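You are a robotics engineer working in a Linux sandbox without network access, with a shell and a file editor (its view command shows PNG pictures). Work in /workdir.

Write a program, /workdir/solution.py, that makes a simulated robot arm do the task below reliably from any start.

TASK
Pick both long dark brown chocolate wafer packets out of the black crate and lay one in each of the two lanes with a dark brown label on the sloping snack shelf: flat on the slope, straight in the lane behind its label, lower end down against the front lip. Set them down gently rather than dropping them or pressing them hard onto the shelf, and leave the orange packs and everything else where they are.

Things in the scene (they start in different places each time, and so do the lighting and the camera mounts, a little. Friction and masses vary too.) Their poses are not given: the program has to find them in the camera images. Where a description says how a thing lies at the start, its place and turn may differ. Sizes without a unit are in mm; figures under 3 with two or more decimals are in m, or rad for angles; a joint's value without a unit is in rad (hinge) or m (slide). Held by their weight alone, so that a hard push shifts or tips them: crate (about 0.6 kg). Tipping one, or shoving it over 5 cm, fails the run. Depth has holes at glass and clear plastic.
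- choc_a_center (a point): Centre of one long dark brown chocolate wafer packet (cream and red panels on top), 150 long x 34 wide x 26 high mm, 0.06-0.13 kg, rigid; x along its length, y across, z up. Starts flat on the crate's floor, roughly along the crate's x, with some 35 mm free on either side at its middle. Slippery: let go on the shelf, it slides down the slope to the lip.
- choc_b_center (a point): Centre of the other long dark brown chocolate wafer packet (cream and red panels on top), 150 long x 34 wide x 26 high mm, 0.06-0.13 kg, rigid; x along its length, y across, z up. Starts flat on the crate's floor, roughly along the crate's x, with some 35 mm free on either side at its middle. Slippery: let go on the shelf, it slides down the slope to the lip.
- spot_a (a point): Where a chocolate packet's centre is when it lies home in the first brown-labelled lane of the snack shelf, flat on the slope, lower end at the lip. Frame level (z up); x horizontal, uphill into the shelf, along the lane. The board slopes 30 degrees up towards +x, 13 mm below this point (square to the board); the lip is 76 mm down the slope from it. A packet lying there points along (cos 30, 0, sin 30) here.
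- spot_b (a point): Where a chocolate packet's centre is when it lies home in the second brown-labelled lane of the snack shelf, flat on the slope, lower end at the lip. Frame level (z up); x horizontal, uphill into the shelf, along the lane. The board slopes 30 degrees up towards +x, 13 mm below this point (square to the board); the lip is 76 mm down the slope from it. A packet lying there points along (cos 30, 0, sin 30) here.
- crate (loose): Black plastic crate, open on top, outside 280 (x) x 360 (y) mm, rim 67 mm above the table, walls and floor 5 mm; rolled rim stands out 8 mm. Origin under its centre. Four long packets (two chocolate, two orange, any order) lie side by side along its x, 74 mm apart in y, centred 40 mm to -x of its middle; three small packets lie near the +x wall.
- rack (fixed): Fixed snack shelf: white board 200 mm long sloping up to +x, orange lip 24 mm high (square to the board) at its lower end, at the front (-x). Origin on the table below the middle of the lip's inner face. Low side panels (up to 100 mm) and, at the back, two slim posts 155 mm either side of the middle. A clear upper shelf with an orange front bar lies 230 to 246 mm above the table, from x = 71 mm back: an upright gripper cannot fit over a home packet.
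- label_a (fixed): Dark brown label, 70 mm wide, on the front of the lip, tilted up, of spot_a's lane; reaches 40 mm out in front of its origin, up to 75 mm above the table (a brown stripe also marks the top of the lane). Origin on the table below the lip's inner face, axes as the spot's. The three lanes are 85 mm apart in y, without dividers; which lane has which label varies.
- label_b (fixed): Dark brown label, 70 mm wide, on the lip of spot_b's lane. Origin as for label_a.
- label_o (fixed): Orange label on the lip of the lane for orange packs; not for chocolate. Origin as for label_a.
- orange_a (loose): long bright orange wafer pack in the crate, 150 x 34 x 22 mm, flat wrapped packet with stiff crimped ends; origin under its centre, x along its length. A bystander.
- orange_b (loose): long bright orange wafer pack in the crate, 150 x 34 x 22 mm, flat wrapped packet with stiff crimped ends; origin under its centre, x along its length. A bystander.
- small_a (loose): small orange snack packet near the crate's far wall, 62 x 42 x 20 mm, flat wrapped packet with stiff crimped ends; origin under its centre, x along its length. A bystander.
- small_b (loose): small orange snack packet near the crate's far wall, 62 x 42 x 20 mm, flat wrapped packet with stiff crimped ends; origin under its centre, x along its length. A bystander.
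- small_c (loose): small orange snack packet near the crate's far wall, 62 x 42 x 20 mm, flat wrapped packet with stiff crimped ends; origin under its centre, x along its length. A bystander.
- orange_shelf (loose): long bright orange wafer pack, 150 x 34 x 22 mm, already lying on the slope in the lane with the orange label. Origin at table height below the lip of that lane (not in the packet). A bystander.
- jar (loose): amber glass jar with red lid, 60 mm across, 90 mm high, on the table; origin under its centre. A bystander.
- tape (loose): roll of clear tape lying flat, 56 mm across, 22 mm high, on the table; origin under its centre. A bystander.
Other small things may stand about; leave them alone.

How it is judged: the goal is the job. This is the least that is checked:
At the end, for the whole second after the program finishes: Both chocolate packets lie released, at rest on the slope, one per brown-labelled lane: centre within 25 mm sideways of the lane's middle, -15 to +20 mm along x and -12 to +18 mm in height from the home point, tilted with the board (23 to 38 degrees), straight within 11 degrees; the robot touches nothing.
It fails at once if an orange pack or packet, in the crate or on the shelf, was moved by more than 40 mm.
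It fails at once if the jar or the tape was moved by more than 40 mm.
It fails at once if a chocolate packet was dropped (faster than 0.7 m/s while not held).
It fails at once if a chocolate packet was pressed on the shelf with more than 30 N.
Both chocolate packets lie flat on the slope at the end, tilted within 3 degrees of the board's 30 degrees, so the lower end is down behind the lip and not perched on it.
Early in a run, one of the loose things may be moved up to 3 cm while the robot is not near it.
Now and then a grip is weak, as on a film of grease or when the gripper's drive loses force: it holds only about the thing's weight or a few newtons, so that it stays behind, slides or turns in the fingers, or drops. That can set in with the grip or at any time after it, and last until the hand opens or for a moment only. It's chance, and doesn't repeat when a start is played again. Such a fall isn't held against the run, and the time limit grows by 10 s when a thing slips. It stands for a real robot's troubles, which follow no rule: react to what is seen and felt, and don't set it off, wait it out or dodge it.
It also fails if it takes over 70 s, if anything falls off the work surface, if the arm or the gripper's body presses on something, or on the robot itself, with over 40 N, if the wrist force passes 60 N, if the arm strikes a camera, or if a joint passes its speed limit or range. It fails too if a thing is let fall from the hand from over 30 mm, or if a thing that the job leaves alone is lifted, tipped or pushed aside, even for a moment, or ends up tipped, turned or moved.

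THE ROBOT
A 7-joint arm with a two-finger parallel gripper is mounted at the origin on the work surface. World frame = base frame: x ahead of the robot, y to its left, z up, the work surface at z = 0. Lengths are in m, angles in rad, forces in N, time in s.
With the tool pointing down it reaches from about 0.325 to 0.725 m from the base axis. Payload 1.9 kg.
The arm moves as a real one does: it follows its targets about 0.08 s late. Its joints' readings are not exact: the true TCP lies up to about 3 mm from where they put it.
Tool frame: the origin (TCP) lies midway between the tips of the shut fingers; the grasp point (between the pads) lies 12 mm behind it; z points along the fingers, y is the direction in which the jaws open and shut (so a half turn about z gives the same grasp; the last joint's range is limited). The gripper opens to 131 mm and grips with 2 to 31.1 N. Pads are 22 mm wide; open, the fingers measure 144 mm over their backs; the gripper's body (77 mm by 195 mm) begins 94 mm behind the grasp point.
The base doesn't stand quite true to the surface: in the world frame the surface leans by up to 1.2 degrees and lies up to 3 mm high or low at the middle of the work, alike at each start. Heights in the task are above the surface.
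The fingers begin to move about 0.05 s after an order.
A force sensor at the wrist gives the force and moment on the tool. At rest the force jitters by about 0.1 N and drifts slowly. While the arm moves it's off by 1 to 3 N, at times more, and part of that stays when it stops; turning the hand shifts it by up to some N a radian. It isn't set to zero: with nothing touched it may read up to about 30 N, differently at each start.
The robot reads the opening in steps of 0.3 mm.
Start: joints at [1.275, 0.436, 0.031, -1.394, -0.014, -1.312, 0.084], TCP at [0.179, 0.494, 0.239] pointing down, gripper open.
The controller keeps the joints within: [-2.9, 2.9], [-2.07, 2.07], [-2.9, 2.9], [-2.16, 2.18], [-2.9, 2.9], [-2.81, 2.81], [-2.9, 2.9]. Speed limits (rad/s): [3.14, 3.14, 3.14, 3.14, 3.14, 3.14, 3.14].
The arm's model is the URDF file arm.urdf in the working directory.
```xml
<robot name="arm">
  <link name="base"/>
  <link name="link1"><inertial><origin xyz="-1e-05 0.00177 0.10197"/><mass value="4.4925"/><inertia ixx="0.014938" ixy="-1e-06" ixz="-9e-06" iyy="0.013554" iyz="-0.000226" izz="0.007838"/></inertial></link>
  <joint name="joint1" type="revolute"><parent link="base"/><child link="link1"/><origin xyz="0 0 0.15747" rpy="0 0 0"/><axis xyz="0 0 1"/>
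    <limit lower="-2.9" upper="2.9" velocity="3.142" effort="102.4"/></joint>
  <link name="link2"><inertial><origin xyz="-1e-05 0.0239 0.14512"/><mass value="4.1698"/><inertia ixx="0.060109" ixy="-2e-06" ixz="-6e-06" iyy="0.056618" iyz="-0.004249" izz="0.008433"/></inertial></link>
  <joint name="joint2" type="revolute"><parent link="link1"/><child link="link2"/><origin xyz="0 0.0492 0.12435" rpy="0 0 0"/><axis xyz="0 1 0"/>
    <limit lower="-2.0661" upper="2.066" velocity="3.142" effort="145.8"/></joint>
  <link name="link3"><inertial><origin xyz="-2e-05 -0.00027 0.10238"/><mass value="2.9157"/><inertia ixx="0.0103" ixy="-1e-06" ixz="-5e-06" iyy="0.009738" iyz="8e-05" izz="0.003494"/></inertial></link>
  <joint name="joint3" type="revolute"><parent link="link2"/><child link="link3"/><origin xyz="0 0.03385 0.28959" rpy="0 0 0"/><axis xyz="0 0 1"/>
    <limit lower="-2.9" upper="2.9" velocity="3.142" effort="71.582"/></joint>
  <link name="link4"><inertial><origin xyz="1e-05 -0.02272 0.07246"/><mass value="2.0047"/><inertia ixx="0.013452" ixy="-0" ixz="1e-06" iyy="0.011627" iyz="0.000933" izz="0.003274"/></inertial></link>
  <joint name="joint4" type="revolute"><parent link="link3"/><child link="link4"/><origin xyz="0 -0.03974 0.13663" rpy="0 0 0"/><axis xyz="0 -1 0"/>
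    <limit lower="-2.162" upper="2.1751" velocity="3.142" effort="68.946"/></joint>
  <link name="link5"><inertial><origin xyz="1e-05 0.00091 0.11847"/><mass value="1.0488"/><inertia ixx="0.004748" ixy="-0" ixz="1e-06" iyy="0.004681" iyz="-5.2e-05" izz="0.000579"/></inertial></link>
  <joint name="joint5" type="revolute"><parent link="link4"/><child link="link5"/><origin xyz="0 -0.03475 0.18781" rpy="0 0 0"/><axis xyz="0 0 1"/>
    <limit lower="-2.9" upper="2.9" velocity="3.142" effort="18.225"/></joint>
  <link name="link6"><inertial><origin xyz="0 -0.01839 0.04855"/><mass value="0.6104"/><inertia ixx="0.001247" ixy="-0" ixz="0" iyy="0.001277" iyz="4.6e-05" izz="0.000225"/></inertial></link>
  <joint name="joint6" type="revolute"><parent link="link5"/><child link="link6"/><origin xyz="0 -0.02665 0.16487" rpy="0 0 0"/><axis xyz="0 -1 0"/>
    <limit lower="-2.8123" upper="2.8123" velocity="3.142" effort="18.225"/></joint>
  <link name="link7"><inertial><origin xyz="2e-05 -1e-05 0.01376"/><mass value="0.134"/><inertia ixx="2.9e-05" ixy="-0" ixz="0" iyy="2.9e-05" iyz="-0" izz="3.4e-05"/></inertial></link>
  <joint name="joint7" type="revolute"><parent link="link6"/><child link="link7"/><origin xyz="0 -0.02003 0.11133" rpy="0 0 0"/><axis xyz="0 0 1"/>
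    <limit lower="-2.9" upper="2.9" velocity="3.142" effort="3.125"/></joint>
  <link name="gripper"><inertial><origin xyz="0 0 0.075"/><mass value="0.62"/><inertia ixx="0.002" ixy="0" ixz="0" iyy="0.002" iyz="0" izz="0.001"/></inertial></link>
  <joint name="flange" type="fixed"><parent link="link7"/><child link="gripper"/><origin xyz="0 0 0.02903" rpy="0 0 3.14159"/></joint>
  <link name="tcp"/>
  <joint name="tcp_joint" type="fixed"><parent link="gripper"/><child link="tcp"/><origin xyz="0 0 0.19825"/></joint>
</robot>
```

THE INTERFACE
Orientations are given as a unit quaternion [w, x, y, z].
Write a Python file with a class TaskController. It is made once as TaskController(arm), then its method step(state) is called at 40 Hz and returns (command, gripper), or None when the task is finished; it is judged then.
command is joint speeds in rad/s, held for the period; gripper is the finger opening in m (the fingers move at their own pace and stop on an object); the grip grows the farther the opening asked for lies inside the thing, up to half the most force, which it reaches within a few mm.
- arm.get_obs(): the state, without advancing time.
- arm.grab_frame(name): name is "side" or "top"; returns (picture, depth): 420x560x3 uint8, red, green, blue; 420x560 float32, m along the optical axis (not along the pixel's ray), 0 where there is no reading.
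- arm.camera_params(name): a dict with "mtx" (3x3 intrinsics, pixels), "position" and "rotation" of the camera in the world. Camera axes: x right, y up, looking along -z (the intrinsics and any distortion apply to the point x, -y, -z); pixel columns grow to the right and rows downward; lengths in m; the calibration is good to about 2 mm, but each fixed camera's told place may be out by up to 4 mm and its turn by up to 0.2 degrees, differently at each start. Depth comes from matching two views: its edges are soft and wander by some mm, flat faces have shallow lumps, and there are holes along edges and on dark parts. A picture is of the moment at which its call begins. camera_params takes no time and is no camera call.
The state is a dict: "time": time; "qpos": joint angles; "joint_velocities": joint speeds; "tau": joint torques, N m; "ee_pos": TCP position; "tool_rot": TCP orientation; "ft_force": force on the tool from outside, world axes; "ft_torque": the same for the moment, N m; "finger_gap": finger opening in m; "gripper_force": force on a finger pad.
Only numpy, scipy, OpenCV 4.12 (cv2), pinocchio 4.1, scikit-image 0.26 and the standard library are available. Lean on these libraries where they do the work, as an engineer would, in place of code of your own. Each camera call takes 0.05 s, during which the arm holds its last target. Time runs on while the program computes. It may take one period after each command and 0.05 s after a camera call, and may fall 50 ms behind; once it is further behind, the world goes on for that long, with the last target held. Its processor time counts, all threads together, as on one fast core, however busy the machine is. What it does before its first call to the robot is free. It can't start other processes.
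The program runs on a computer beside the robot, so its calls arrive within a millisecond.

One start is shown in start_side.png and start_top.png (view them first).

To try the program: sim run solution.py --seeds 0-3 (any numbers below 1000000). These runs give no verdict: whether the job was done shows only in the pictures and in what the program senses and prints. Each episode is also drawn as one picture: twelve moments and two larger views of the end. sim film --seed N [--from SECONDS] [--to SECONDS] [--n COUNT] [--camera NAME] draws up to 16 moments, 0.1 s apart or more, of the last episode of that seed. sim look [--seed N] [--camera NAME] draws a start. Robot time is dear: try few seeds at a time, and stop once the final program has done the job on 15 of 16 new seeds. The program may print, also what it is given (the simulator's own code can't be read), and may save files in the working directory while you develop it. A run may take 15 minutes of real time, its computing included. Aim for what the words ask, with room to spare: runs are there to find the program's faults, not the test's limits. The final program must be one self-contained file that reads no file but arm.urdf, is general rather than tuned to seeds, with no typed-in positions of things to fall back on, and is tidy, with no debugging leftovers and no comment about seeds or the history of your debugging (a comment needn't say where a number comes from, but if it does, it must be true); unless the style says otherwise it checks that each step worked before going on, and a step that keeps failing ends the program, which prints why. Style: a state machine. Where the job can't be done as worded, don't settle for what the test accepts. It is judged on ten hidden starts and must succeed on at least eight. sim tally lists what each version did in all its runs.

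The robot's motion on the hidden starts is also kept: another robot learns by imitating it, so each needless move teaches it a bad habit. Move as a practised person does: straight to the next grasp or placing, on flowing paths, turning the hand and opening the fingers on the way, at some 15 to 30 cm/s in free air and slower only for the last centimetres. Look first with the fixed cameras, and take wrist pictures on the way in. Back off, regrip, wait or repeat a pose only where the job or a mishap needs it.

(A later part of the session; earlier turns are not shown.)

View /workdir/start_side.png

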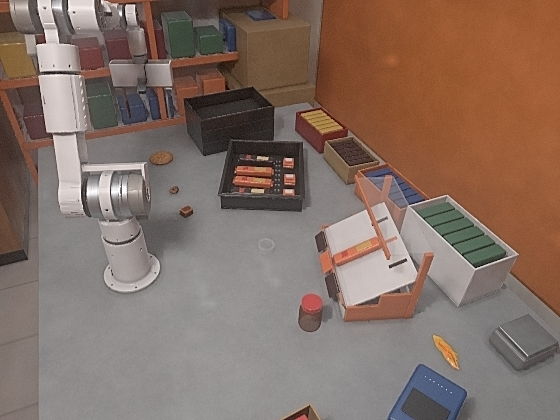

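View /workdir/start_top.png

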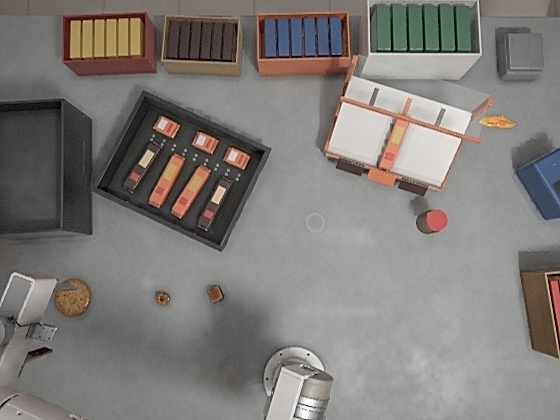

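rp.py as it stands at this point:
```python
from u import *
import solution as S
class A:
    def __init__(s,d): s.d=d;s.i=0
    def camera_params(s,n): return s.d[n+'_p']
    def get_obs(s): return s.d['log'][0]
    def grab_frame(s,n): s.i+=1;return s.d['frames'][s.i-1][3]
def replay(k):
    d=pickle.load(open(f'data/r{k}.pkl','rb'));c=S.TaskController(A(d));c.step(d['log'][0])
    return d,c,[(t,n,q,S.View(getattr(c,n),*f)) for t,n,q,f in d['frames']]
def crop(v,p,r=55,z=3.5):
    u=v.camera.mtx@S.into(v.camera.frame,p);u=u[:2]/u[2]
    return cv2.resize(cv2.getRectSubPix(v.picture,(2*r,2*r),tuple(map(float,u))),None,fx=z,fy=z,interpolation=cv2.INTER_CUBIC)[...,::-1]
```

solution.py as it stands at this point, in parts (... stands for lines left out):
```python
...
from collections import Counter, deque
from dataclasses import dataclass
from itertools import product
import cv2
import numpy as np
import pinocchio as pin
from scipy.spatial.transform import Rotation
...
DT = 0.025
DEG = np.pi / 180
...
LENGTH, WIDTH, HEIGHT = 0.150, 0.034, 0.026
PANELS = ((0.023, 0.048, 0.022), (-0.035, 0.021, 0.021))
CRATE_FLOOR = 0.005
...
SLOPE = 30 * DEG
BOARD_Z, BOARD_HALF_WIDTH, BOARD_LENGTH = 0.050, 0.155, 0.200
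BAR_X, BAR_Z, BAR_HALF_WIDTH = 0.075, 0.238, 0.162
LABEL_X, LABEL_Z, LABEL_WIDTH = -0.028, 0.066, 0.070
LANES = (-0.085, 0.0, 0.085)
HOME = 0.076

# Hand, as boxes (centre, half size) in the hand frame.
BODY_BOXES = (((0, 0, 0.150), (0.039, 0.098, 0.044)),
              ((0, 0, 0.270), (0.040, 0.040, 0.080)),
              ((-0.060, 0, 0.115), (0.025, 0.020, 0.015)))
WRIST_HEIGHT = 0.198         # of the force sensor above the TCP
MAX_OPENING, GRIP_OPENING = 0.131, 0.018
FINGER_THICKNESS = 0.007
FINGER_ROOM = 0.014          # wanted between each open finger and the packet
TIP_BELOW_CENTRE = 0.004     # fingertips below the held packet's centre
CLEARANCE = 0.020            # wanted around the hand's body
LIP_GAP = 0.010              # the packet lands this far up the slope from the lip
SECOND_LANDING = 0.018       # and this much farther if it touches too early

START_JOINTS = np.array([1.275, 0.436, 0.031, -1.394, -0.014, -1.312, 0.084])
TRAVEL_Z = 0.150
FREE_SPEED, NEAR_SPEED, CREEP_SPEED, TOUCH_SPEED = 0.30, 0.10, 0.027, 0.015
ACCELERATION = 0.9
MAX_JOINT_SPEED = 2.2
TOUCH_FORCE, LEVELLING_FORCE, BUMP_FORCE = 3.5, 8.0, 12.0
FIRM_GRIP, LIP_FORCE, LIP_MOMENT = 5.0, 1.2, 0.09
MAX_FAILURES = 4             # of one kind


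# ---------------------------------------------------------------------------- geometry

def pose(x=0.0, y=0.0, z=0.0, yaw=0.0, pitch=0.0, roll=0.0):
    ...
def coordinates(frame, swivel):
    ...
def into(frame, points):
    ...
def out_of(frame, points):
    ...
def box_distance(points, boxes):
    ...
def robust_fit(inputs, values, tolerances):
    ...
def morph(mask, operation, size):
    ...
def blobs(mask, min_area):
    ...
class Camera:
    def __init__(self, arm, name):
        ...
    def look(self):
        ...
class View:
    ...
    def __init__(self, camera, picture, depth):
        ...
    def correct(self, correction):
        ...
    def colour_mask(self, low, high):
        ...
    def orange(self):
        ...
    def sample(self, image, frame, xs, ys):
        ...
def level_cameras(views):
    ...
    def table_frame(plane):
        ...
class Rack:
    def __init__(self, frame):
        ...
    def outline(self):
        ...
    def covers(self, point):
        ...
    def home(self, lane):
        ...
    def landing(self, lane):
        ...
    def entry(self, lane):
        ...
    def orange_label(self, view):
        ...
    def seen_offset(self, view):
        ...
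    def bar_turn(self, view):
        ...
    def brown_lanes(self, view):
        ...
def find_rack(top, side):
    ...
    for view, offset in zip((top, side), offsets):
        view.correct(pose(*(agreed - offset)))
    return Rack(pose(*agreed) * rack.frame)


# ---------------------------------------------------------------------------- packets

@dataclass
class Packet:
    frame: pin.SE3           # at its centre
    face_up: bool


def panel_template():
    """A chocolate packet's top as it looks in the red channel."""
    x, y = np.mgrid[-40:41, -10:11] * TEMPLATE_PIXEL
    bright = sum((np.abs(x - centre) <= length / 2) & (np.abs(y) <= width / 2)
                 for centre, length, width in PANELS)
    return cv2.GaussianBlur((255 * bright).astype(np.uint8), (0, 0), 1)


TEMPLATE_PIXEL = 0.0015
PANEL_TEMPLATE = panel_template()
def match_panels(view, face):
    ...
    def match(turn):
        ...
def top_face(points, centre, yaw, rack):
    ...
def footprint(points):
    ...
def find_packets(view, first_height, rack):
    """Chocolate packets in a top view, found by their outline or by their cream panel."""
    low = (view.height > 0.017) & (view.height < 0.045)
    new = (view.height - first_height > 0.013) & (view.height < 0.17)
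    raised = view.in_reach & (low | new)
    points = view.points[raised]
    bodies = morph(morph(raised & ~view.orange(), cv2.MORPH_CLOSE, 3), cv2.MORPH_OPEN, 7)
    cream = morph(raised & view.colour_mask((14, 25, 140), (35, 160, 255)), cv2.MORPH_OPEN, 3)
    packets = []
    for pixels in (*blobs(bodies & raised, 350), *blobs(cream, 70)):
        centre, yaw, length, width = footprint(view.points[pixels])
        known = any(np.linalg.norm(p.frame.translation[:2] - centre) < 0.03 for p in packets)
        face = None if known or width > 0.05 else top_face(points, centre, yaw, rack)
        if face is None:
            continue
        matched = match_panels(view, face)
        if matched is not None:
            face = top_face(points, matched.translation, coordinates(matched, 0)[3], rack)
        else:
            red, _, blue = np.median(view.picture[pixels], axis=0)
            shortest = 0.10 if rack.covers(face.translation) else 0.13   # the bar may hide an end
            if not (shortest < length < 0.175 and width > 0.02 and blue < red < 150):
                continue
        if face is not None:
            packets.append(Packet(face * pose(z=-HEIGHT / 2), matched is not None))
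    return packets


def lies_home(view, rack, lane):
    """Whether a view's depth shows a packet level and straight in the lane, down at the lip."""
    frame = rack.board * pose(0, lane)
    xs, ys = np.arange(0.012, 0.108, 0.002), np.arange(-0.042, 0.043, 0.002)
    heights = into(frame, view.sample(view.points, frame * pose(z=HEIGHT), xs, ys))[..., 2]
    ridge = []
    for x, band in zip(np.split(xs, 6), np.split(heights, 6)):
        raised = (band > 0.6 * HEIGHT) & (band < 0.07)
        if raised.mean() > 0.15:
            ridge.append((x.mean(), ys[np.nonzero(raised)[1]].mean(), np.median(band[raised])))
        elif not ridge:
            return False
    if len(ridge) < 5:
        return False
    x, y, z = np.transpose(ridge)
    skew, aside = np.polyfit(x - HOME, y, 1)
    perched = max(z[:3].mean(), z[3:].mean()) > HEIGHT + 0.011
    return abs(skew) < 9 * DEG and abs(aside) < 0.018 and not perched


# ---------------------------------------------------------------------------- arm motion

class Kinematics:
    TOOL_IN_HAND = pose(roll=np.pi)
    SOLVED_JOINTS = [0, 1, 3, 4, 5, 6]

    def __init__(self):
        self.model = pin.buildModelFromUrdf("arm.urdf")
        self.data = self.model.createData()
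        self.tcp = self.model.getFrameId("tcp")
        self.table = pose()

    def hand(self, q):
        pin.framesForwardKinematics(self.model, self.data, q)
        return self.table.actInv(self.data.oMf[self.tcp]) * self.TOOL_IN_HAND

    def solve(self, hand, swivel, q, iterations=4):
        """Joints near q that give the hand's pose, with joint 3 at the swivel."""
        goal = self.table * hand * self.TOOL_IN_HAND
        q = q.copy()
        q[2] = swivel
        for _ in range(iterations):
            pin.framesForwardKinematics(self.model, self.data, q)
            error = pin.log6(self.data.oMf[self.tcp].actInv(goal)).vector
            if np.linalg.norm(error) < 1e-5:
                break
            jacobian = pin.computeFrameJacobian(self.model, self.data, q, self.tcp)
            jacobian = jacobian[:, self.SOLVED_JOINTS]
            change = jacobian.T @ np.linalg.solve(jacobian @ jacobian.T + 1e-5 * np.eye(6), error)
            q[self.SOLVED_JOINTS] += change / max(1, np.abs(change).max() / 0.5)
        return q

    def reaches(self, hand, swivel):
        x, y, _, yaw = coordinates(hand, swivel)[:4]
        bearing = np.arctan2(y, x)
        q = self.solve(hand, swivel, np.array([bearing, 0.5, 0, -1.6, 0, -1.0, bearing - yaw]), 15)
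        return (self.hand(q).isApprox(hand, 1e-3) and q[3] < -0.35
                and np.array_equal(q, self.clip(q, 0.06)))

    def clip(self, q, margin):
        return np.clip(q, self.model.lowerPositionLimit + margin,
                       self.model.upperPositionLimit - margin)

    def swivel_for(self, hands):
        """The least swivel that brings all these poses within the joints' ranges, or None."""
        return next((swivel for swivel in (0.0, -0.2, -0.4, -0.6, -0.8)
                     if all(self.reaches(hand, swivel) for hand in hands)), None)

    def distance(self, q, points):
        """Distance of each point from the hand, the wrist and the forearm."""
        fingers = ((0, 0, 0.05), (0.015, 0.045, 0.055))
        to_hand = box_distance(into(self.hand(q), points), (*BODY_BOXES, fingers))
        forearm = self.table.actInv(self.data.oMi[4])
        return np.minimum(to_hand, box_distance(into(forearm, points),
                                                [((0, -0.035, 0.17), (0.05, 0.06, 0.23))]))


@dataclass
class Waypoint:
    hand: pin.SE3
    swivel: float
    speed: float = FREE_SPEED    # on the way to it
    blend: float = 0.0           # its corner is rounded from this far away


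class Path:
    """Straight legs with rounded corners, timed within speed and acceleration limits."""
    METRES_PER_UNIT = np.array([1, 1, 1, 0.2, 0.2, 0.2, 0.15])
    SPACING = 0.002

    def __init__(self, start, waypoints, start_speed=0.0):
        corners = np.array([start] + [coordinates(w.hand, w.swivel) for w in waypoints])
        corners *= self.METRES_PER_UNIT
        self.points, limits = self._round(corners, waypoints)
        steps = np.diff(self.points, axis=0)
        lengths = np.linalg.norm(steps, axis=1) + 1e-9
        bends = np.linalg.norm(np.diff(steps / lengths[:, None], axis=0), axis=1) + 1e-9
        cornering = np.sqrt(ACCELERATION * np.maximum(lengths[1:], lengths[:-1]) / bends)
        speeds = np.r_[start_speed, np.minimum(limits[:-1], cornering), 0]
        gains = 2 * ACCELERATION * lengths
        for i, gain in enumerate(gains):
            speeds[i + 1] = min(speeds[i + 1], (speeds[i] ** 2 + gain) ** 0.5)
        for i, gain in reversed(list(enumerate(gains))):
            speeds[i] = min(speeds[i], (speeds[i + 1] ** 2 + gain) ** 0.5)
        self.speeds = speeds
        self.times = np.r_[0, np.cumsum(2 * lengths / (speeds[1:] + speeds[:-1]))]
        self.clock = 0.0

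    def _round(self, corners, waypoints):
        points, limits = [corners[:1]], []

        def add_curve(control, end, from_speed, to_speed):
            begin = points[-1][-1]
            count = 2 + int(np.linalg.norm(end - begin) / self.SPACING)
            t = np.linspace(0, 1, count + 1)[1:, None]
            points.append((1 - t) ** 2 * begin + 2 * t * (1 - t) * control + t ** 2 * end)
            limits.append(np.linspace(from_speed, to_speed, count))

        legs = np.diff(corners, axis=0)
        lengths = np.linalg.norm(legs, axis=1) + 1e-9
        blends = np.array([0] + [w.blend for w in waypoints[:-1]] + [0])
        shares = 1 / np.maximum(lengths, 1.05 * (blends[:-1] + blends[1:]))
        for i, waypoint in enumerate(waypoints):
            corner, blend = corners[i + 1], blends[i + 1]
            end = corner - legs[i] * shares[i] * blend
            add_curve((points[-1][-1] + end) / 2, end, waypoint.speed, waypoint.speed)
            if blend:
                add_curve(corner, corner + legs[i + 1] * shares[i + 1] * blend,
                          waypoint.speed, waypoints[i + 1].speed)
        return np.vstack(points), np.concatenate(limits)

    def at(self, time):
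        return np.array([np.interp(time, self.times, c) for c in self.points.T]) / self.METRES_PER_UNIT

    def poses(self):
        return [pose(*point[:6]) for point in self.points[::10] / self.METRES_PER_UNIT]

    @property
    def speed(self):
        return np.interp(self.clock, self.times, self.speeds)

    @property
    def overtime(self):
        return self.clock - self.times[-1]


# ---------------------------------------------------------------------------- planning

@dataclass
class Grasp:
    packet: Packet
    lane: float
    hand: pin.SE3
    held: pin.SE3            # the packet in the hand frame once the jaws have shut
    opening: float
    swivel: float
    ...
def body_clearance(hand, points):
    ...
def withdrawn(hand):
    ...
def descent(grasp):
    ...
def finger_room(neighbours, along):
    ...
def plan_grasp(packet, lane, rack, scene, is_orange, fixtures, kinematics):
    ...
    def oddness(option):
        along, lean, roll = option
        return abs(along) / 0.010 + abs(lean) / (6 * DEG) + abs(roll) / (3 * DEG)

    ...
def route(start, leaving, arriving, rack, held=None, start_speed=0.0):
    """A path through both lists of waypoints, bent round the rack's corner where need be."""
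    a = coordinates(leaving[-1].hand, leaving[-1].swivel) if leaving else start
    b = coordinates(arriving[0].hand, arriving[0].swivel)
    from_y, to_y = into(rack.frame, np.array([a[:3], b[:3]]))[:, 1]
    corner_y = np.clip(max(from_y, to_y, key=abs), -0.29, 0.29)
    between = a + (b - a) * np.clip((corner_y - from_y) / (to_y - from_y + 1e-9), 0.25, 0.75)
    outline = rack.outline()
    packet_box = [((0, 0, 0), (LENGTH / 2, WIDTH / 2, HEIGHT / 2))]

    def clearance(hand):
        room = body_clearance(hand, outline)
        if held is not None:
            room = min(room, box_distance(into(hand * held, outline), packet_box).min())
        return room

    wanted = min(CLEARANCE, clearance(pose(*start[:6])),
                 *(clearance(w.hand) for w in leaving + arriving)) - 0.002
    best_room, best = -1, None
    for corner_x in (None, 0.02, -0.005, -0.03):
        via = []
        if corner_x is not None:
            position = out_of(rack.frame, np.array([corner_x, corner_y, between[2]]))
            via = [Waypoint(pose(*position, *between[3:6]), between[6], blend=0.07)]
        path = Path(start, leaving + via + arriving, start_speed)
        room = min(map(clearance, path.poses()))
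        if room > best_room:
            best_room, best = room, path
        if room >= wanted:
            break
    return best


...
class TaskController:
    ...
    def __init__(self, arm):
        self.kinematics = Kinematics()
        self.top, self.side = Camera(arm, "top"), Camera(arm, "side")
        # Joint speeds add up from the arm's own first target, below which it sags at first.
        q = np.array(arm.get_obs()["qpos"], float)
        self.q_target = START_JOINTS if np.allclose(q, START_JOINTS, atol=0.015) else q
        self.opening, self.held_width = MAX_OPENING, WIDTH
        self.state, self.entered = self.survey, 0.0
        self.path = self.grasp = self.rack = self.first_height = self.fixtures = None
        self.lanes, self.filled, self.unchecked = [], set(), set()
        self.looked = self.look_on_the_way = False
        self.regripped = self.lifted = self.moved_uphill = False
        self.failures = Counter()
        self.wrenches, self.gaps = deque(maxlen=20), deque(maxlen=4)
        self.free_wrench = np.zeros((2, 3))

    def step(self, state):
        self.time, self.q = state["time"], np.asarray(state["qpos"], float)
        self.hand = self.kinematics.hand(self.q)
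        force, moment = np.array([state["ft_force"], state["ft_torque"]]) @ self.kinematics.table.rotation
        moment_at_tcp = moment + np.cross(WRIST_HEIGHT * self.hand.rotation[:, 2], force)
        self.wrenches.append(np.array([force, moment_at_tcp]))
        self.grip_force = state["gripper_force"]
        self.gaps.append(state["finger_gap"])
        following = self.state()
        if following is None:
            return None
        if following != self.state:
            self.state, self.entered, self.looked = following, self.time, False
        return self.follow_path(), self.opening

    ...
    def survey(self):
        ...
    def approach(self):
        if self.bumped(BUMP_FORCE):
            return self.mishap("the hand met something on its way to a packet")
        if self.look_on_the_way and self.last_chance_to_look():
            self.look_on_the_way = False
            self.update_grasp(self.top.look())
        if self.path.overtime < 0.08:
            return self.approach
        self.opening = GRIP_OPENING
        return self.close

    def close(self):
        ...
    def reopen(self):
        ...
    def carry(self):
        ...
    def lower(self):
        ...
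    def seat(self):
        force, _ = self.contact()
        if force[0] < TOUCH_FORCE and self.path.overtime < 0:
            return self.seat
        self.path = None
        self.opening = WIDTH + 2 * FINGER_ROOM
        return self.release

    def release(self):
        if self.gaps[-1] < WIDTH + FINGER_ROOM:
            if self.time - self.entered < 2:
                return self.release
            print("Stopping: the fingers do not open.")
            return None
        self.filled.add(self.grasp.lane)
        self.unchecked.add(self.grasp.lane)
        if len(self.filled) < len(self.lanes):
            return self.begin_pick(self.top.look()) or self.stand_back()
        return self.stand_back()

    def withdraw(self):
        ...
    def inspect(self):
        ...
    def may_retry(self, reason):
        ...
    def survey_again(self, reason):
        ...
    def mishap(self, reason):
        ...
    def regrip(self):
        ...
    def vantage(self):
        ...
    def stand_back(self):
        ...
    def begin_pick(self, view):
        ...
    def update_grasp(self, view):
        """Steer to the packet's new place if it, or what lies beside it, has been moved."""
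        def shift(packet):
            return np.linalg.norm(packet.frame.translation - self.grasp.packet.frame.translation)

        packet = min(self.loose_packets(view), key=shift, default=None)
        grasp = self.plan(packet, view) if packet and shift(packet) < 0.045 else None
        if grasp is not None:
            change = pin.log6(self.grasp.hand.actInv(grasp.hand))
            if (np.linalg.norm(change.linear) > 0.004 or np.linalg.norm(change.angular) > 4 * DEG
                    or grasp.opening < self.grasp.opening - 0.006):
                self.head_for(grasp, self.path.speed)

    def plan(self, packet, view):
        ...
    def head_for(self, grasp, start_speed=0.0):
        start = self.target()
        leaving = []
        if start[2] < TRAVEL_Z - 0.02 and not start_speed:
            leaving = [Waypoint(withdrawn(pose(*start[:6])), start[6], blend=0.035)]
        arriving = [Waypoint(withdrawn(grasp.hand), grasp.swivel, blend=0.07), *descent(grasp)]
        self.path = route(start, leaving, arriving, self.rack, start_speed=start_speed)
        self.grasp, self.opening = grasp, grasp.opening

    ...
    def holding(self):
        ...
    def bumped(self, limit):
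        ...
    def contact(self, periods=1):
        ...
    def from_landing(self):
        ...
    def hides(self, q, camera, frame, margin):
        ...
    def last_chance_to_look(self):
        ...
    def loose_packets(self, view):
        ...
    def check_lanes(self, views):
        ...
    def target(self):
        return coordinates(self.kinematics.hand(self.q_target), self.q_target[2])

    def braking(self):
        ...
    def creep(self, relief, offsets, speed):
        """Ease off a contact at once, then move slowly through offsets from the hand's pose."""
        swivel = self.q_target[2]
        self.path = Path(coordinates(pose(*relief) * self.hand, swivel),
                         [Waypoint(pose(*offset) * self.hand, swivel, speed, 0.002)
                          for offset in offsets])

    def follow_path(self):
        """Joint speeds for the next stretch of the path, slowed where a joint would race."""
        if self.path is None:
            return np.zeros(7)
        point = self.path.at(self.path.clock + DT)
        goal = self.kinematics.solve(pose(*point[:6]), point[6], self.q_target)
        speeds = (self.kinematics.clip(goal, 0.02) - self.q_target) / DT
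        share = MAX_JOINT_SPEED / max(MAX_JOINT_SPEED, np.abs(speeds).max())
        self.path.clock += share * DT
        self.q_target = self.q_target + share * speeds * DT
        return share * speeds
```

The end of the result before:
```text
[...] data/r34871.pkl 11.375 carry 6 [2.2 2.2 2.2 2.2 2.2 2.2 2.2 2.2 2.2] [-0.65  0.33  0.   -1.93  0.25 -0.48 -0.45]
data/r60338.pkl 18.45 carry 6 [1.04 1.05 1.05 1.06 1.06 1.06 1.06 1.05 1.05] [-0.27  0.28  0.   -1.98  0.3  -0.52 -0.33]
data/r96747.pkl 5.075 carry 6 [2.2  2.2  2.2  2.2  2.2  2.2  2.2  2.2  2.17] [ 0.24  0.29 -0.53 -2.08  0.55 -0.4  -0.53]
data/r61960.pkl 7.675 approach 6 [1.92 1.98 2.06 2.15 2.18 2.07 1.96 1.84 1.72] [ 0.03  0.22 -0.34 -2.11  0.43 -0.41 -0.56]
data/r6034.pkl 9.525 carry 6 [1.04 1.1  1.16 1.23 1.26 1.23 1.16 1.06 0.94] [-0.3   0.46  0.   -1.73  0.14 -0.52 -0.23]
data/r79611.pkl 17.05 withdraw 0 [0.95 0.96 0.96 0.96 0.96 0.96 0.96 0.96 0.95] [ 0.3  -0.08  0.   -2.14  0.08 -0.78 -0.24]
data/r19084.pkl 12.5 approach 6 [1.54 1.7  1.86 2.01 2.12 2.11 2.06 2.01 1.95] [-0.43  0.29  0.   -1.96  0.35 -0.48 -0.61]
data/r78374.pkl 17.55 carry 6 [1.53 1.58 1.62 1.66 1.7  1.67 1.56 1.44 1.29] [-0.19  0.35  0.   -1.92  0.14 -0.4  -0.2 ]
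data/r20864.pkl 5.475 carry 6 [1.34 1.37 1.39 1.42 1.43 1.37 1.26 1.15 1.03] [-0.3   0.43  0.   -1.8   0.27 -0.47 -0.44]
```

```bash
cd /workdir; python - <<'E'
s=open('solution.py').read()
a='''        return (self.hand(q).isApprox(hand, 1e-3) and q[3] < -0.35
'''
assert a in s
s=s.replace(a,'''        bent = q[3] < -0.35 and q[5] < -0.3    # elbow and wrist clear of their singularities
        return (bent and self.hand(q).isApprox(hand, 1e-3)
''')
open('solution.py','w').write(s)
E
cat > mc.py <<'E'
from rp import *
from collections import Counter
d=pickle.load(open('data/r3287.pkl','rb'));c=S.TaskController(A(d));K=c.kinematics;rng=np.random.default_rng(0);U=rng.uniform;out=[];C=Counter();np.set_printoptions(precision=3)
def run(st,until=0):
    while c.path.overtime<until:
        v=c.follow_path();h=K.hand(c.q_target);e=np.linalg.norm(h.translation-c.path.at(c.path.clock)[:3])
        st.append((e,np.abs(v).max()>2.19,c.q_target[5],c.q_target[3],S.body_clearance(h,O),abs(c.q_target[4])))
while len(out)<250:
    r,b=U(.44,.63),-U(.18,.7);c.rack=S.Rack(S.pose(r*np.cos(b),r*np.sin(b),yaw=-U(.02,.38)));O=c.rack.outline()
    r,b=U(.42,.71),U(0,.75);p=S.Packet(S.pose(r*np.cos(b),r*np.sin(b),.018,U(-.5,.5)),True)
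    if S.into(c.rack.frame,p.frame.translation)[1]<.25 or c.rack.frame.translation[0]<.375: continue
    l=rng.choice(S.LANES);g=S.plan_grasp(p,l,c.rack,np.zeros((0,3)),np.zeros(0,bool),np.zeros((0,3)),K);desc=(S.coordinates(c.rack.frame,0)[[0,1,3]],l,S.coordinates(p.frame,0)[[0,1,3]])
    if g is None: print('NONE',*desc);continue
    C[tuple(S.coordinates(g.held,g.place_swivel)[[0,4,6]].round(2).tolist())]+=1
    st=[];c.q_target=S.START_JOINTS;c.head_for(g);run(st)
    c.time=9;c.entered=0;c.gaps.extend([.034]*4);c.grip_force=15;c.close();run(st,-.66);q=c.q_target
    c.stand_back();run(st);c.q_target=q;c.head_for(g);run(st);st=np.array(st)
    o=(st[:,0].max(),st[:,1].sum()*.025,st[:,2].max(),st[:,3].min(),st[:,4].min(),st[:,5].max());out.append(o)
    if o[0]>.002 or o[2]>-.2 or o[4]<.012: print(np.array(o),*desc,g.place_swivel)
print(np.percentile(out,[0,10,50,90,100],axis=0),C)
E
python mc.py
```

```text
[ 0.036  0.525 -0.416 -2.142  0.026  0.942] [ 0.378 -0.237 -0.083] 0.0 [ 0.616  0.265 -0.2  ] -0.2
[ 0.013  0.    -0.38  -2.142  0.026  0.724] [ 0.416 -0.171 -0.091] -0.085 [ 0.405  0.188 -0.201] 0.0
[ 0.     0.    -0.372 -2.011  0.001  0.977] [ 0.44  -0.218 -0.179] 0.085 [0.69  0.021 0.232] -0.4
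[ 0.056  0.    -0.386 -2.142  0.026  0.798] [ 0.384 -0.239 -0.052] 0.0 [ 0.424  0.326 -0.028] 0.0
[ 0.042  0.    -0.478 -2.142  0.026  0.725] [ 0.394 -0.246 -0.121] -0.085 [0.379 0.287 0.064] 0.0
[ 0.022  0.425 -0.393 -2.142  0.026  0.931] [ 0.385 -0.224 -0.099] 0.0 [ 0.486  0.33  -0.168] -0.2
[ 0.049  0.175 -0.334 -2.142  0.026  0.805] [ 0.445 -0.12  -0.147] -0.085 [ 0.325  0.272 -0.26 ] -0.2
[ 0.082  0.    -0.433 -2.142  0.026  0.746] [ 0.4   -0.202 -0.086] -0.085 [ 0.341  0.28  -0.351] 0.0
[ 0.124  2.1    0.417 -2.142  0.032  1.653] [ 0.533 -0.125 -0.071] -0.085 [ 0.641  0.119 -0.439] 0.0
[ 0.017  0.175 -0.475 -2.142  0.026  0.761] [ 0.389 -0.215 -0.026] -0.085 [ 0.516  0.123 -0.42 ] 0.0
[[ 0.     0.    -0.701 -2.142  0.001  0.058]
 [ 0.     0.    -0.499 -2.098  0.02   0.251]
 [ 0.     0.    -0.354 -1.952  0.026  0.606]
 [ 0.     0.025 -0.309 -1.783  0.026  0.941]
 [ 0.124  2.1    0.417 -1.666  0.032  1.653]] Counter({(0.0, -0.0, 0.0): 131, (0.0, -0.0, -0.4): 53, (0.0, -0.0, -0.2): 47, (0.0, -0.0, -0.6): 8, (0.01, -0.17, -0.2): 3, (0.01, -0.17, 0.0): 3, (0.02, -0.0, -0.8): 1, (-0.0, -0.09, 0.0): 1, (0.02, -0.0, -0.6): 1, (0.0, -0.0, -0.8): 1, (0.0, 0.28, 0.0): 1})
```

```bash
cd /workdir; python - <<'E'
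s=open('solution.py').read()
def R(a,b):
    global s
    assert s.count(a)==1,a
    s=s.replace(a,b)
R('''        goal = self.kinematics.solve(pose(*point[:6]), point[6], self.q_target)
''','''        # Swivelling farther unbends an elbow that nears its limit on the way past the base.
        overbent = max(0.0, ELBOW_SOFT_LIMIT - self.q_target[3])
        self.extra_swivel += 0.1 * (-10 * overbent - self.extra_swivel)
        goal = self.kinematics.solve(pose(*point[:6]), point[6] + self.extra_swivel, self.q_target)
''')
R("self.q_target), self.q_target[2])","self.q_target), self.q_target[2] - self.extra_swivel)")
R("        swivel = self.q_target[2]\n","        swivel = self.target()[6]\n")
R("        self.state, self.entered = self.survey","        self.extra_swivel = 0.0\n        self.state, self.entered = self.survey")
R("MAX_JOINT_SPEED = 2.2\n","MAX_JOINT_SPEED, ELBOW_SOFT_LIMIT = 2.2, -2.05\n")
R("for corner_x in (None, 0.02, -0.005, -0.03):","for corner_x, wider in ((None, 1), (0.02, 1), (-0.005, 1), (-0.005, 1.15), (-0.03, 1.3)):")
R("[corner_x, corner_y, between[2]]","[corner_x, wider * corner_y, between[2]]")
R("abs(lean) / (6 * DEG)","max(lean, -3 * lean) / (6 * DEG)")
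open('solution.py','w').write(s)
E
sed -i 's/<250/<400/' mc.py; python mc.py
```

```text
[ 0.     0.    -0.372 -2.018  0.011  0.977] [ 0.44  -0.218 -0.179] 0.085 [0.69  0.021 0.232] -0.4
[[ 0.     0.    -0.701 -2.125  0.011  0.032]
 [ 0.     0.    -0.485 -2.073  0.02   0.252]
 [ 0.     0.    -0.355 -1.956  0.026  0.601]
 [ 0.     0.    -0.31  -1.779  0.026  0.941]
 [ 0.     1.    -0.292 -1.645  0.026  1.247]] Counter({(0.0, -0.0, 0.0): 218, (0.0, -0.0, -0.4): 82, (0.0, -0.0, -0.2): 72, (0.0, -0.0, -0.6): 13, (0.01, -0.17, -0.2): 3, (0.01, -0.17, 0.0): 3, (0.0, -0.0, -0.8): 3, (0.02, -0.0, -0.8): 1, (-0.0, -0.09, 0.0): 1, (0.02, -0.0, -0.6): 1, (0.04, -0.0, -0.2): 1, (0.01, -0.17, -0.4): 1, (-0.0, -0.09, -0.6): 1})
```

```bash
cd /workdir; python - <<'E'
import re
s=open('solution.py').read()
def R(a,b):
    global s
    assert s.count(a)==1,a
    s=s.replace(a,b)
def B(a,b,c):
    global s
    i=s.index(a);j=s.index(b,i);s=s[:i]+c+s[j:]
B("@dataclass\nclass Packet","def panel_template","")
R("Packet(face * pose(z=-HEIGHT / 2), matched is not None)","face * pose(z=-HEIGHT / 2)")
R("packet: Packet","packet: pin.SE3")
R('"""Chocolate packets in a top view, found by their outline or by their cream panel."""','"""Centre poses of the chocolate packets in a top view, found by outline or cream panel."""')
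s=re.sub(r"\b(p|packet)\.frame\b",r"\1",s)
R("if packet and shift","if packet is not None and shift")
R("TRAVEL_Z = 0.150","TRAVEL_Z = 0.155")
R("MAX_OPENING, GRIP_OPENING = 0.131, 0.018","MAX_OPENING, RELEASE_OPENING, GRIP_OPENING = 0.131, 0.049, 0.018")
R("self.opening = WIDTH + 2 * FINGER_ROOM","self.opening = RELEASE_OPENING")
R("< WIDTH + FINGER_ROOM:","< RELEASE_OPENING - 0.005:")
R("self.grasp, self.opening = grasp, grasp.opening","self.grasp = grasp")
R("        if self.path.overtime < 0.08:\n","        if self.hand.translation[2] > TRAVEL_Z - 0.025:\n            self.opening = self.grasp.opening\n        if self.path.overtime < 0.08:\n")
R('''        force, moment = np.array([state["ft_force"], state["ft_torque"]]) @ self.kinematics.table.rotation
''','''        wrench = np.array([state["ft_force"], state["ft_torque"]])
        force, moment = wrench @ self.kinematics.table.rotation
''')
R("        self.kinematics = Kinematics()\n","        self.kinematics = Kinematics()\n        self.time = self.q = self.hand = self.grip_force = None\n")
open('solution.py','w').write(s)
E
sed -i 's/,g.packet.face_up//' wrap.txt; sed -i 's/S.Packet(\(.*\),True)/\1/; s/<400/<150/' mc.py; python mc.py; awk 'length>102' solution.py; sed -n '/^class TaskController/,$p' solution.py; sim run solution.py --seeds 100-107
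```

```text
        return np.array([np.interp(time, self.times, c) for c in self.points.T]) / self.METRES_PER_UNIT
            best = Grasp(packet, lane, hand, grip.inverse(), WIDTH + left + right, swivel, place_swivel)
class TaskController:
    """A state machine: each state is a method that runs once a period and returns the next.

    survey -> approach -> close -> carry -> lower -> seat -> release -> approach (next packet)
                                                                     -> withdraw -> inspect
    A weak grip leads to reopen, and a packet that stays behind back to approach. Any other
    mishap leads to withdraw, and inspect then works out afresh what is left to do.
    """

    def __init__(self, arm):
        self.kinematics = Kinematics()
        self.time = self.q = self.hand = self.grip_force = None
        self.top, self.side = Camera(arm, "top"), Camera(arm, "side")
        # Joint speeds add up from the arm's own first target, below which it sags at first.
        q = np.array(arm.get_obs()["qpos"], float)
        self.q_target = START_JOINTS if np.allclose(q, START_JOINTS, atol=0.015) else q
        self.opening, self.held_width = MAX_OPENING, WIDTH
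        self.extra_swivel = 0.0
        self.state, self.entered = self.survey, 0.0
        self.path = self.grasp = self.rack = self.first_height = self.fixtures = None
        self.lanes, self.filled, self.unchecked = [], set(), set()
        self.looked = self.look_on_the_way = False
        self.regripped = self.lifted = self.moved_uphill = False
        self.failures = Counter()
        self.wrenches, self.gaps = deque(maxlen=20), deque(maxlen=4)
        self.free_wrench = np.zeros((2, 3))

    def step(self, state):
        self.time, self.q = state["time"], np.asarray(state["qpos"], float)
        self.hand = self.kinematics.hand(self.q)
        wrench = np.array([state["ft_force"], state["ft_torque"]])
        force, moment = wrench @ self.kinematics.table.rotation
        moment_at_tcp = moment + np.cross(WRIST_HEIGHT * self.hand.rotation[:, 2], force)
        self.wrenches.append(np.array([force, moment_at_tcp]))
        self.grip_force = state["gripper_force"]
        self.gaps.append(state["finger_gap"])
        following = self.state()
        if following is None:
            return None
        if following != self.state:
            self.state, self.entered, self.looked = following, self.time, False
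        return self.follow_path(), self.opening

    # ------------------------------------------------------------------------ states

    def survey(self):
        top, side = self.top.look(), self.side.look()
        self.kinematics.table = self.kinematics.table * level_cameras([top, side])
        self.rack = find_rack(top, side)
        self.lanes = self.rack.brown_lanes(top) if self.rack else []
        if len(self.lanes) != 2:
            return self.survey_again("cannot make out the shelf's lanes")
        self.first_height = top.height
        tall = top.points[top.in_reach & (top.height > 0.08) & (top.height < 0.19)][::4]
        in_rack = box_distance(into(self.rack.frame, tall), [((0.1, 0, 0), (0.13, 0.2, 1))]) == 0
        self.fixtures = tall[~in_rack & (self.kinematics.distance(self.q, tall) > 0.12)]
        return self.begin_pick(top) or self.survey_again("no chocolate packet can be picked")

    def approach(self):
        if self.bumped(BUMP_FORCE):
            return self.mishap("the hand met something on its way to a packet")
        if self.look_on_the_way and self.last_chance_to_look():
            self.look_on_the_way = False
            self.update_grasp(self.top.look())
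        if self.hand.translation[2] > TRAVEL_Z - 0.025:
            self.opening = self.grasp.opening
        if self.path.overtime < 0.08:
            return self.approach
        self.opening = GRIP_OPENING
        return self.close

    def close(self):
        if self.unchecked and not self.looked:
            self.looked = True
            return self.close if self.check_lanes([self.top.look(), self.side.look()]) else None
        elapsed = self.time - self.entered
        if elapsed < 0.25 or (np.ptp(self.gaps) > 0.0007 and elapsed < 2):
            return self.close
        if not HEIGHT - 0.003 < self.gaps[-1] < WIDTH + 0.010:
            return self.mishap("the fingers did not close on a packet")
        if self.grip_force < FIRM_GRIP:
            if elapsed < 0.5:
                return self.close
            self.opening = self.grasp.opening
            return self.reopen if self.may_retry("the grip is weak") else None
        self.held_width = WIDTH if self.gaps[-1] > WIDTH - 0.003 else HEIGHT
        if self.held_width == HEIGHT:
            print("Warning: this packet has fallen on its narrow side and will be laid that way.")
        grasp, grip = self.grasp, self.grasp.held.inverse()
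        landing, swivel = self.rack.landing(grasp.lane), grasp.place_swivel
        leaving = [Waypoint(withdrawn(grasp.hand), grasp.swivel, blend=0.06)]
        arriving = [Waypoint(self.rack.entry(grasp.lane) * grip, swivel, blend=0.035),
                    Waypoint(landing * pose(z=0.020) * grip, swivel, 0.15, blend=0.008),
                    Waypoint(landing * pose(z=0.005) * grip, swivel, CREEP_SPEED),
                    Waypoint(landing * pose(z=-0.010) * grip, swivel, TOUCH_SPEED)]
        self.path = route(self.target(), leaving, arriving, self.rack, grasp.held)
        self.lifted = self.moved_uphill = False
        return self.carry

    def reopen(self):
        if self.gaps[-1] < self.opening - 0.002 and self.time - self.entered < 1:
            return self.reopen
        self.opening = GRIP_OPENING
        return self.close

    def carry(self):
        if not self.holding():
            lift = np.linalg.norm(self.hand.translation - self.grasp.hand.translation)
            if lift < 0.04 and not self.regripped:
                return self.regrip()
            return self.mishap("the packet slipped out of the fingers")
        if self.bumped(2 * BUMP_FORCE):
            print("Stopping: the carried packet ran into something.")
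            return None
        if self.from_landing()[2] > 0.04 or np.linalg.norm(self.from_landing()[:2]) > 0.03:
            self.lifted = True
        elif self.lifted:
            self.free_wrench = np.mean(list(self.wrenches)[-8:], axis=0)
            return self.lower
        return self.carry

    def lower(self):
        if not self.holding():
            return self.mishap("the packet slipped out of the fingers")
        uphill, _, normal = self.rack.board.rotation.T
        along, _, height = self.from_landing()
        # An early touch may be one end of a packet that has turned in the fingers: ease it flat.
        early = height > 0.008
        force, _ = self.contact()
        touching = force[2] > (LEVELLING_FORCE if early else TOUCH_FORCE)
        steady_force, steady_moment = self.contact(periods=6)
        lower_end_caught = steady_moment[1] > LIP_MOMENT and steady_force[2] > LIP_FORCE
        if self.path.clock < 0.3:
            return self.lower
        if early and (touching or lower_end_caught) and not self.moved_uphill:
            self.moved_uphill = True
            self.creep(0.001 * normal, [0.002 * normal + SECOND_LANDING * uphill,
                                        -(height + 0.008) * normal + SECOND_LANDING * uphill],
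                       TOUCH_SPEED)
            return self.lower
        if not touching and self.path.overtime < 0.1:
            return self.lower
        self.creep(0.0005 * normal, [0.0005 * normal - (along + LIP_GAP + 0.001) * uphill],
                   CREEP_SPEED)
        return self.seat

    def seat(self):
        force, _ = self.contact()
        if force[0] < TOUCH_FORCE and self.path.overtime < 0:
            return self.seat
        self.path = None
        self.opening = RELEASE_OPENING
        return self.release

    def release(self):
        if self.gaps[-1] < RELEASE_OPENING - 0.005:
            if self.time - self.entered < 2:
                return self.release
            print("Stopping: the fingers do not open.")
            return None
        self.filled.add(self.grasp.lane)
        self.unchecked.add(self.grasp.lane)
        if len(self.filled) < len(self.lanes):
            return self.begin_pick(self.top.look()) or self.stand_back()
        return self.stand_back()

    def withdraw(self):
        return self.withdraw if self.path.overtime < 0.05 else self.inspect

    def inspect(self):
        top = self.top.look()
        if not self.check_lanes([top, self.side.look()]):
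            return None
        if len(self.filled) == len(self.lanes) and not self.unchecked:
            print("Done: both chocolate packets lie in their lanes.")
            return None
        return self.begin_pick(top) or self.mishap("a packet is out of sight or cannot be picked")

    # ------------------------------------------------------------------------ transitions

    def may_retry(self, reason):
        self.failures[reason] += 1
        allowed = self.failures[reason] < MAX_FAILURES
        print(f"{'Retrying' if allowed else 'Stopping'}: {reason}.")
        return allowed

    def survey_again(self, reason):
        return self.survey if self.may_retry(reason) else None

    def mishap(self, reason):
        """Open the hand, and move it just far enough aside to see what lies below it."""
        if not self.may_retry(reason):
            return None
        self.opening = self.grasp.opening
        start = self.target()
        leaving, speed = self.braking()
        hand = leaving[0].hand if leaving else pose(*start[:6])
        if hand.translation[2] < TRAVEL_Z - 0.02:
            leaving.append(Waypoint(withdrawn(hand), start[6], blend=0.035))
        self.path = route(start, leaving, [self.vantage()], self.rack, start_speed=speed)
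        return self.withdraw

    def regrip(self):
        """Go straight back down to a packet that stayed behind."""
        if not self.may_retry("the packet stayed behind"):
            return None
        self.regripped, self.opening = True, self.grasp.opening
        leaving, speed = self.braking()
        self.path = Path(self.target(), leaving + descent(self.grasp), speed)
        return self.approach

    def vantage(self):
        """The nearest pose along the rack's front that shows the top camera the hand's spot."""
        spot = pose(*self.hand.translation[:2], 0.04, yaw=self.target()[3])
        across = into(self.rack.frame, spot.translation)[1]
        for shift in (-0.2, 0.2, -0.27, 0.27, -0.35, 0.35):
            hand = self.rack.frame * pose(-0.02, across + shift, 0.20, pitch=-10 * DEG)
            swivel = self.kinematics.swivel_for([hand])
            if swivel is not None:
                q = self.kinematics.solve(hand, swivel, self.q_target, 20)
                if not self.hides(q, self.top, spot, 0.04):
                    return Waypoint(hand, swivel)
        return Waypoint(self.kinematics.hand(START_JOINTS), 0.0)

    def stand_back(self):
        """Draw the open hand back from a lane until the side camera can see the packet."""
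        start = self.target()
        hand = pose(*start[:6]) * pose(z=0.12)
        self.path = Path(start, [Waypoint(hand, start[6])])
        return self.withdraw

    def begin_pick(self, view):
        """Set off for the nearest packet that is not home; None if there is none to pick."""
        packets = sorted(self.loose_packets(view), key=lambda p: (
            not self.rack.covers(p.translation),
            np.linalg.norm(p.translation - self.hand.translation)))
        for packet in packets:
            grasp = self.plan(packet, view)
            if grasp is not None:
                self.head_for(grasp)
                self.look_on_the_way, self.regripped = not self.filled, False
                return self.approach
        return None

    def update_grasp(self, view):
        """Steer to the packet's new place if it, or what lies beside it, has been moved."""
        def shift(packet):
            return np.linalg.norm(packet.translation - self.grasp.packet.translation)

        packet = min(self.loose_packets(view), key=shift, default=None)
        grasp = self.plan(packet, view) if packet is not None and shift(packet) < 0.045 else None
        if grasp is not None:
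            change = pin.log6(self.grasp.hand.actInv(grasp.hand))
            if (np.linalg.norm(change.linear) > 0.004 or np.linalg.norm(change.angular) > 4 * DEG
                    or grasp.opening < self.grasp.opening - 0.006):
                self.head_for(grasp, self.path.speed)

    def plan(self, packet, view):
        across = into(self.rack.frame, packet.translation)[1]
        free = [lane for lane in self.lanes if lane not in self.filled]
        if not free:
            return None
        lane = min(free, key=lambda y: abs(y - across))
        # The arm is left out, along with the false depth around its edges.
        arm = morph(view.height - self.first_height > 0.12, cv2.MORPH_DILATE, 23)
        things = view.in_reach & (view.height > 0.012) & ~arm
        return plan_grasp(packet, lane, self.rack, view.points[things], view.orange()[things],
                          self.fixtures, self.kinematics)

    def head_for(self, grasp, start_speed=0.0):
        start = self.target()
        leaving = []
        if start[2] < TRAVEL_Z - 0.02 and not start_speed:
            leaving = [Waypoint(withdrawn(pose(*start[:6])), start[6], blend=0.035)]
        arriving = [Waypoint(withdrawn(grasp.hand), grasp.swivel, blend=0.07), *descent(grasp)]
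        self.path = route(start, leaving, arriving, self.rack, start_speed=start_speed)
        self.grasp = grasp

    # ------------------------------------------------------------------------ senses

    def holding(self):
        return self.gaps[-1] > self.held_width - 0.004

    def bumped(self, limit):
        force, _ = self.wrenches[-1] - np.median(self.wrenches, axis=0)
        return np.linalg.norm(force) > limit

    def contact(self, periods=1):
        """Force and moment added since the packet hung free, in the board's axes."""
        wrench = np.mean(list(self.wrenches)[-periods:], axis=0)
        return (wrench - self.free_wrench) @ self.rack.board.rotation

    def from_landing(self):
        return into(self.rack.landing(self.grasp.lane), (self.hand * self.grasp.held).translation)

    def hides(self, q, camera, frame, margin):
        """Whether the arm, at these joint angles, hides a packet from a camera."""
        packet = out_of(frame, np.outer((-0.06, 0, 0.06), (1, 0, 0)))
        eye = np.broadcast_to(camera.frame.translation, packet.shape)
        return self.kinematics.distance(q, np.linspace(packet, eye, 50)).min() <= margin

    def last_chance_to_look(self):
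        packet = self.grasp.packet
        distance = np.linalg.norm((packet.translation - self.hand.translation)[:2])
        return distance < 0.11 or self.hides(self.q_target, self.top, packet, 0.02)

    def loose_packets(self, view):
        homes = [self.rack.home(lane).translation for lane in self.filled]
        return [packet for packet in find_packets(view, self.first_height, self.rack)
                if all(np.linalg.norm(packet.translation - home) > 0.024 for home in homes)]

    def check_lanes(self, views):
        """Update which lanes are filled, as far as the arm lets them be seen; False to give up."""
        for lane in self.lanes:
            home = self.rack.home(lane)
            clear = [view for view in views if not self.hides(self.q, view.camera, home, 0.015)]
            if any(lies_home(view, self.rack, lane) for view in clear):
                self.filled.add(lane)
            elif lane in self.filled and len(clear) >= (1 if lane in self.unchecked else 2):
                self.filled.remove(lane)
                if not self.may_retry("a packet does not lie home in its lane"):
                    return False
            if clear:
                self.unchecked.discard(lane)
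        return True

    # ------------------------------------------------------------------------ motion

    def target(self):
        return coordinates(self.kinematics.hand(self.q_target), self.q_target[2] - self.extra_swivel)

    def braking(self):
        """Waypoints and start speed for running out along the path; none if that leads down."""
        if self.path is not None and self.path.speed > NEAR_SPEED:
            ahead = self.path.at(self.path.clock + self.path.speed / (2 * ACCELERATION))
            if ahead[2] > self.target()[2] - 0.003:
                return [Waypoint(pose(*ahead[:6]), ahead[6], blend=0.02)], self.path.speed
        return [], 0.0

    def creep(self, relief, offsets, speed):
        """Ease off a contact at once, then move slowly through offsets from the hand's pose."""
        swivel = self.target()[6]
        self.path = Path(coordinates(pose(*relief) * self.hand, swivel),
                         [Waypoint(pose(*offset) * self.hand, swivel, speed, 0.002)
                          for offset in offsets])

    def follow_path(self):
        """Joint speeds for the next stretch of the path, slowed where a joint would race."""
        if self.path is None:
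            return np.zeros(7)
        point = self.path.at(self.path.clock + DT)
        # Swivelling farther unbends an elbow that nears its limit on the way past the base.
        overbent = max(0.0, ELBOW_SOFT_LIMIT - self.q_target[3])
        self.extra_swivel += 0.1 * (-10 * overbent - self.extra_swivel)
        goal = self.kinematics.solve(pose(*point[:6]), point[6] + self.extra_swivel, self.q_target)
        speeds = (self.kinematics.clip(goal, 0.02) - self.q_target) / DT
        share = MAX_JOINT_SPEED / max(MAX_JOINT_SPEED, np.abs(speeds).max())
        self.path.clock += share * DT
        self.q_target = self.q_target + share * speeds * DT
        return share * speeds
seed 100: ran (18.0 s)
  peaks (forces smoothed over 0.04 s; joint_speed as a share of its limit): {'wrist_N': 11.36, 'joint_speed': 0.7}
  printed:
    Retrying: cannot make out the shelf's lanes.
    Done: both chocolate packets lie in their lanes.
seed 101: ran (16.1 s)
  peaks (forces smoothed over 0.04 s; joint_speed as a share of its limit): {'wrist_N': 6.93, 'joint_speed': 0.44}
  printed:
    Done: both chocolate packets lie in their lanes.
seed 102: ran (18.62 s)
  peaks (forces smoothed over 0.04 s; joint_speed as a share of its limit): {'wrist_N': 6.23, 'joint_speed': 0.27}
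  printed:
    Done: both chocolate packets lie in their lanes.
seed 103: ran (17.17 s)
  peaks (forces smoothed over 0.04 s; joint_speed as a share of its limit): {'wrist_N': 5.84, 'joint_speed': 0.34}
  printed:
    Done: both chocolate packets lie in their lanes.
seed 104: ran (17.52 s)
  peaks (forces smoothed over 0.04 s; joint_speed as a share of its limit): {'wrist_N': 9.29, 'joint_speed': 0.36}
  printed:
    Retrying: the packet stayed behind.
    Done: both chocolate packets lie in their lanes.
seed 105: ran (15.97 s)
  peaks (forces smoothed over 0.04 s; joint_speed as a share of its limit): {'wrist_N': 9.91, 'joint_speed': 0.31}
  printed:
    Done: both chocolate packets lie in their lanes.
seed 106: ran (15.97 s)
  peaks (forces smoothed over 0.04 s; joint_speed as a share of its limit): {'wrist_N': 8.51, 'joint_speed': 0.28}
  printed:
    Done: both chocolate packets lie in their lanes.
seed 107: ran (16.55 s)
  peaks (forces smoothed over 0.04 s; joint_speed as a share of its limit): {'wrist_N': 9.57, 'joint_speed': 0.38}
  printed:
    Done: both chocolate packets lie in their lanes.
seed 100 drawn, picture: /workdir/pics/film_42_100.png
seed 101 drawn, picture: /workdir/pics/film_42_101.png
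seed 102 drawn, picture: /workdir/pics/film_42_102.png
seed 103 drawn, picture: /workdir/pics/film_42_103.png
seed 104 drawn, picture: /workdir/pics/film_42_104.png
seed 105 drawn, picture: /workdir/pics/film_42_105.png
seed 106 drawn, picture: /workdir/pics/film_42_106.png
seed 107 drawn, picture: /workdir/pics/film_42_107.png
8 run
Traceback (most recent call last):
  File "/workdir/mc.py", line 11, in <module>
    if S.into(c.rack.frame,p.frame.translation)[1]<.25 or c.rack.frame.translation[0]<.375: continue
                           ^^^^^^^
AttributeError: 'SE3' object has no attribute 'frame'
```

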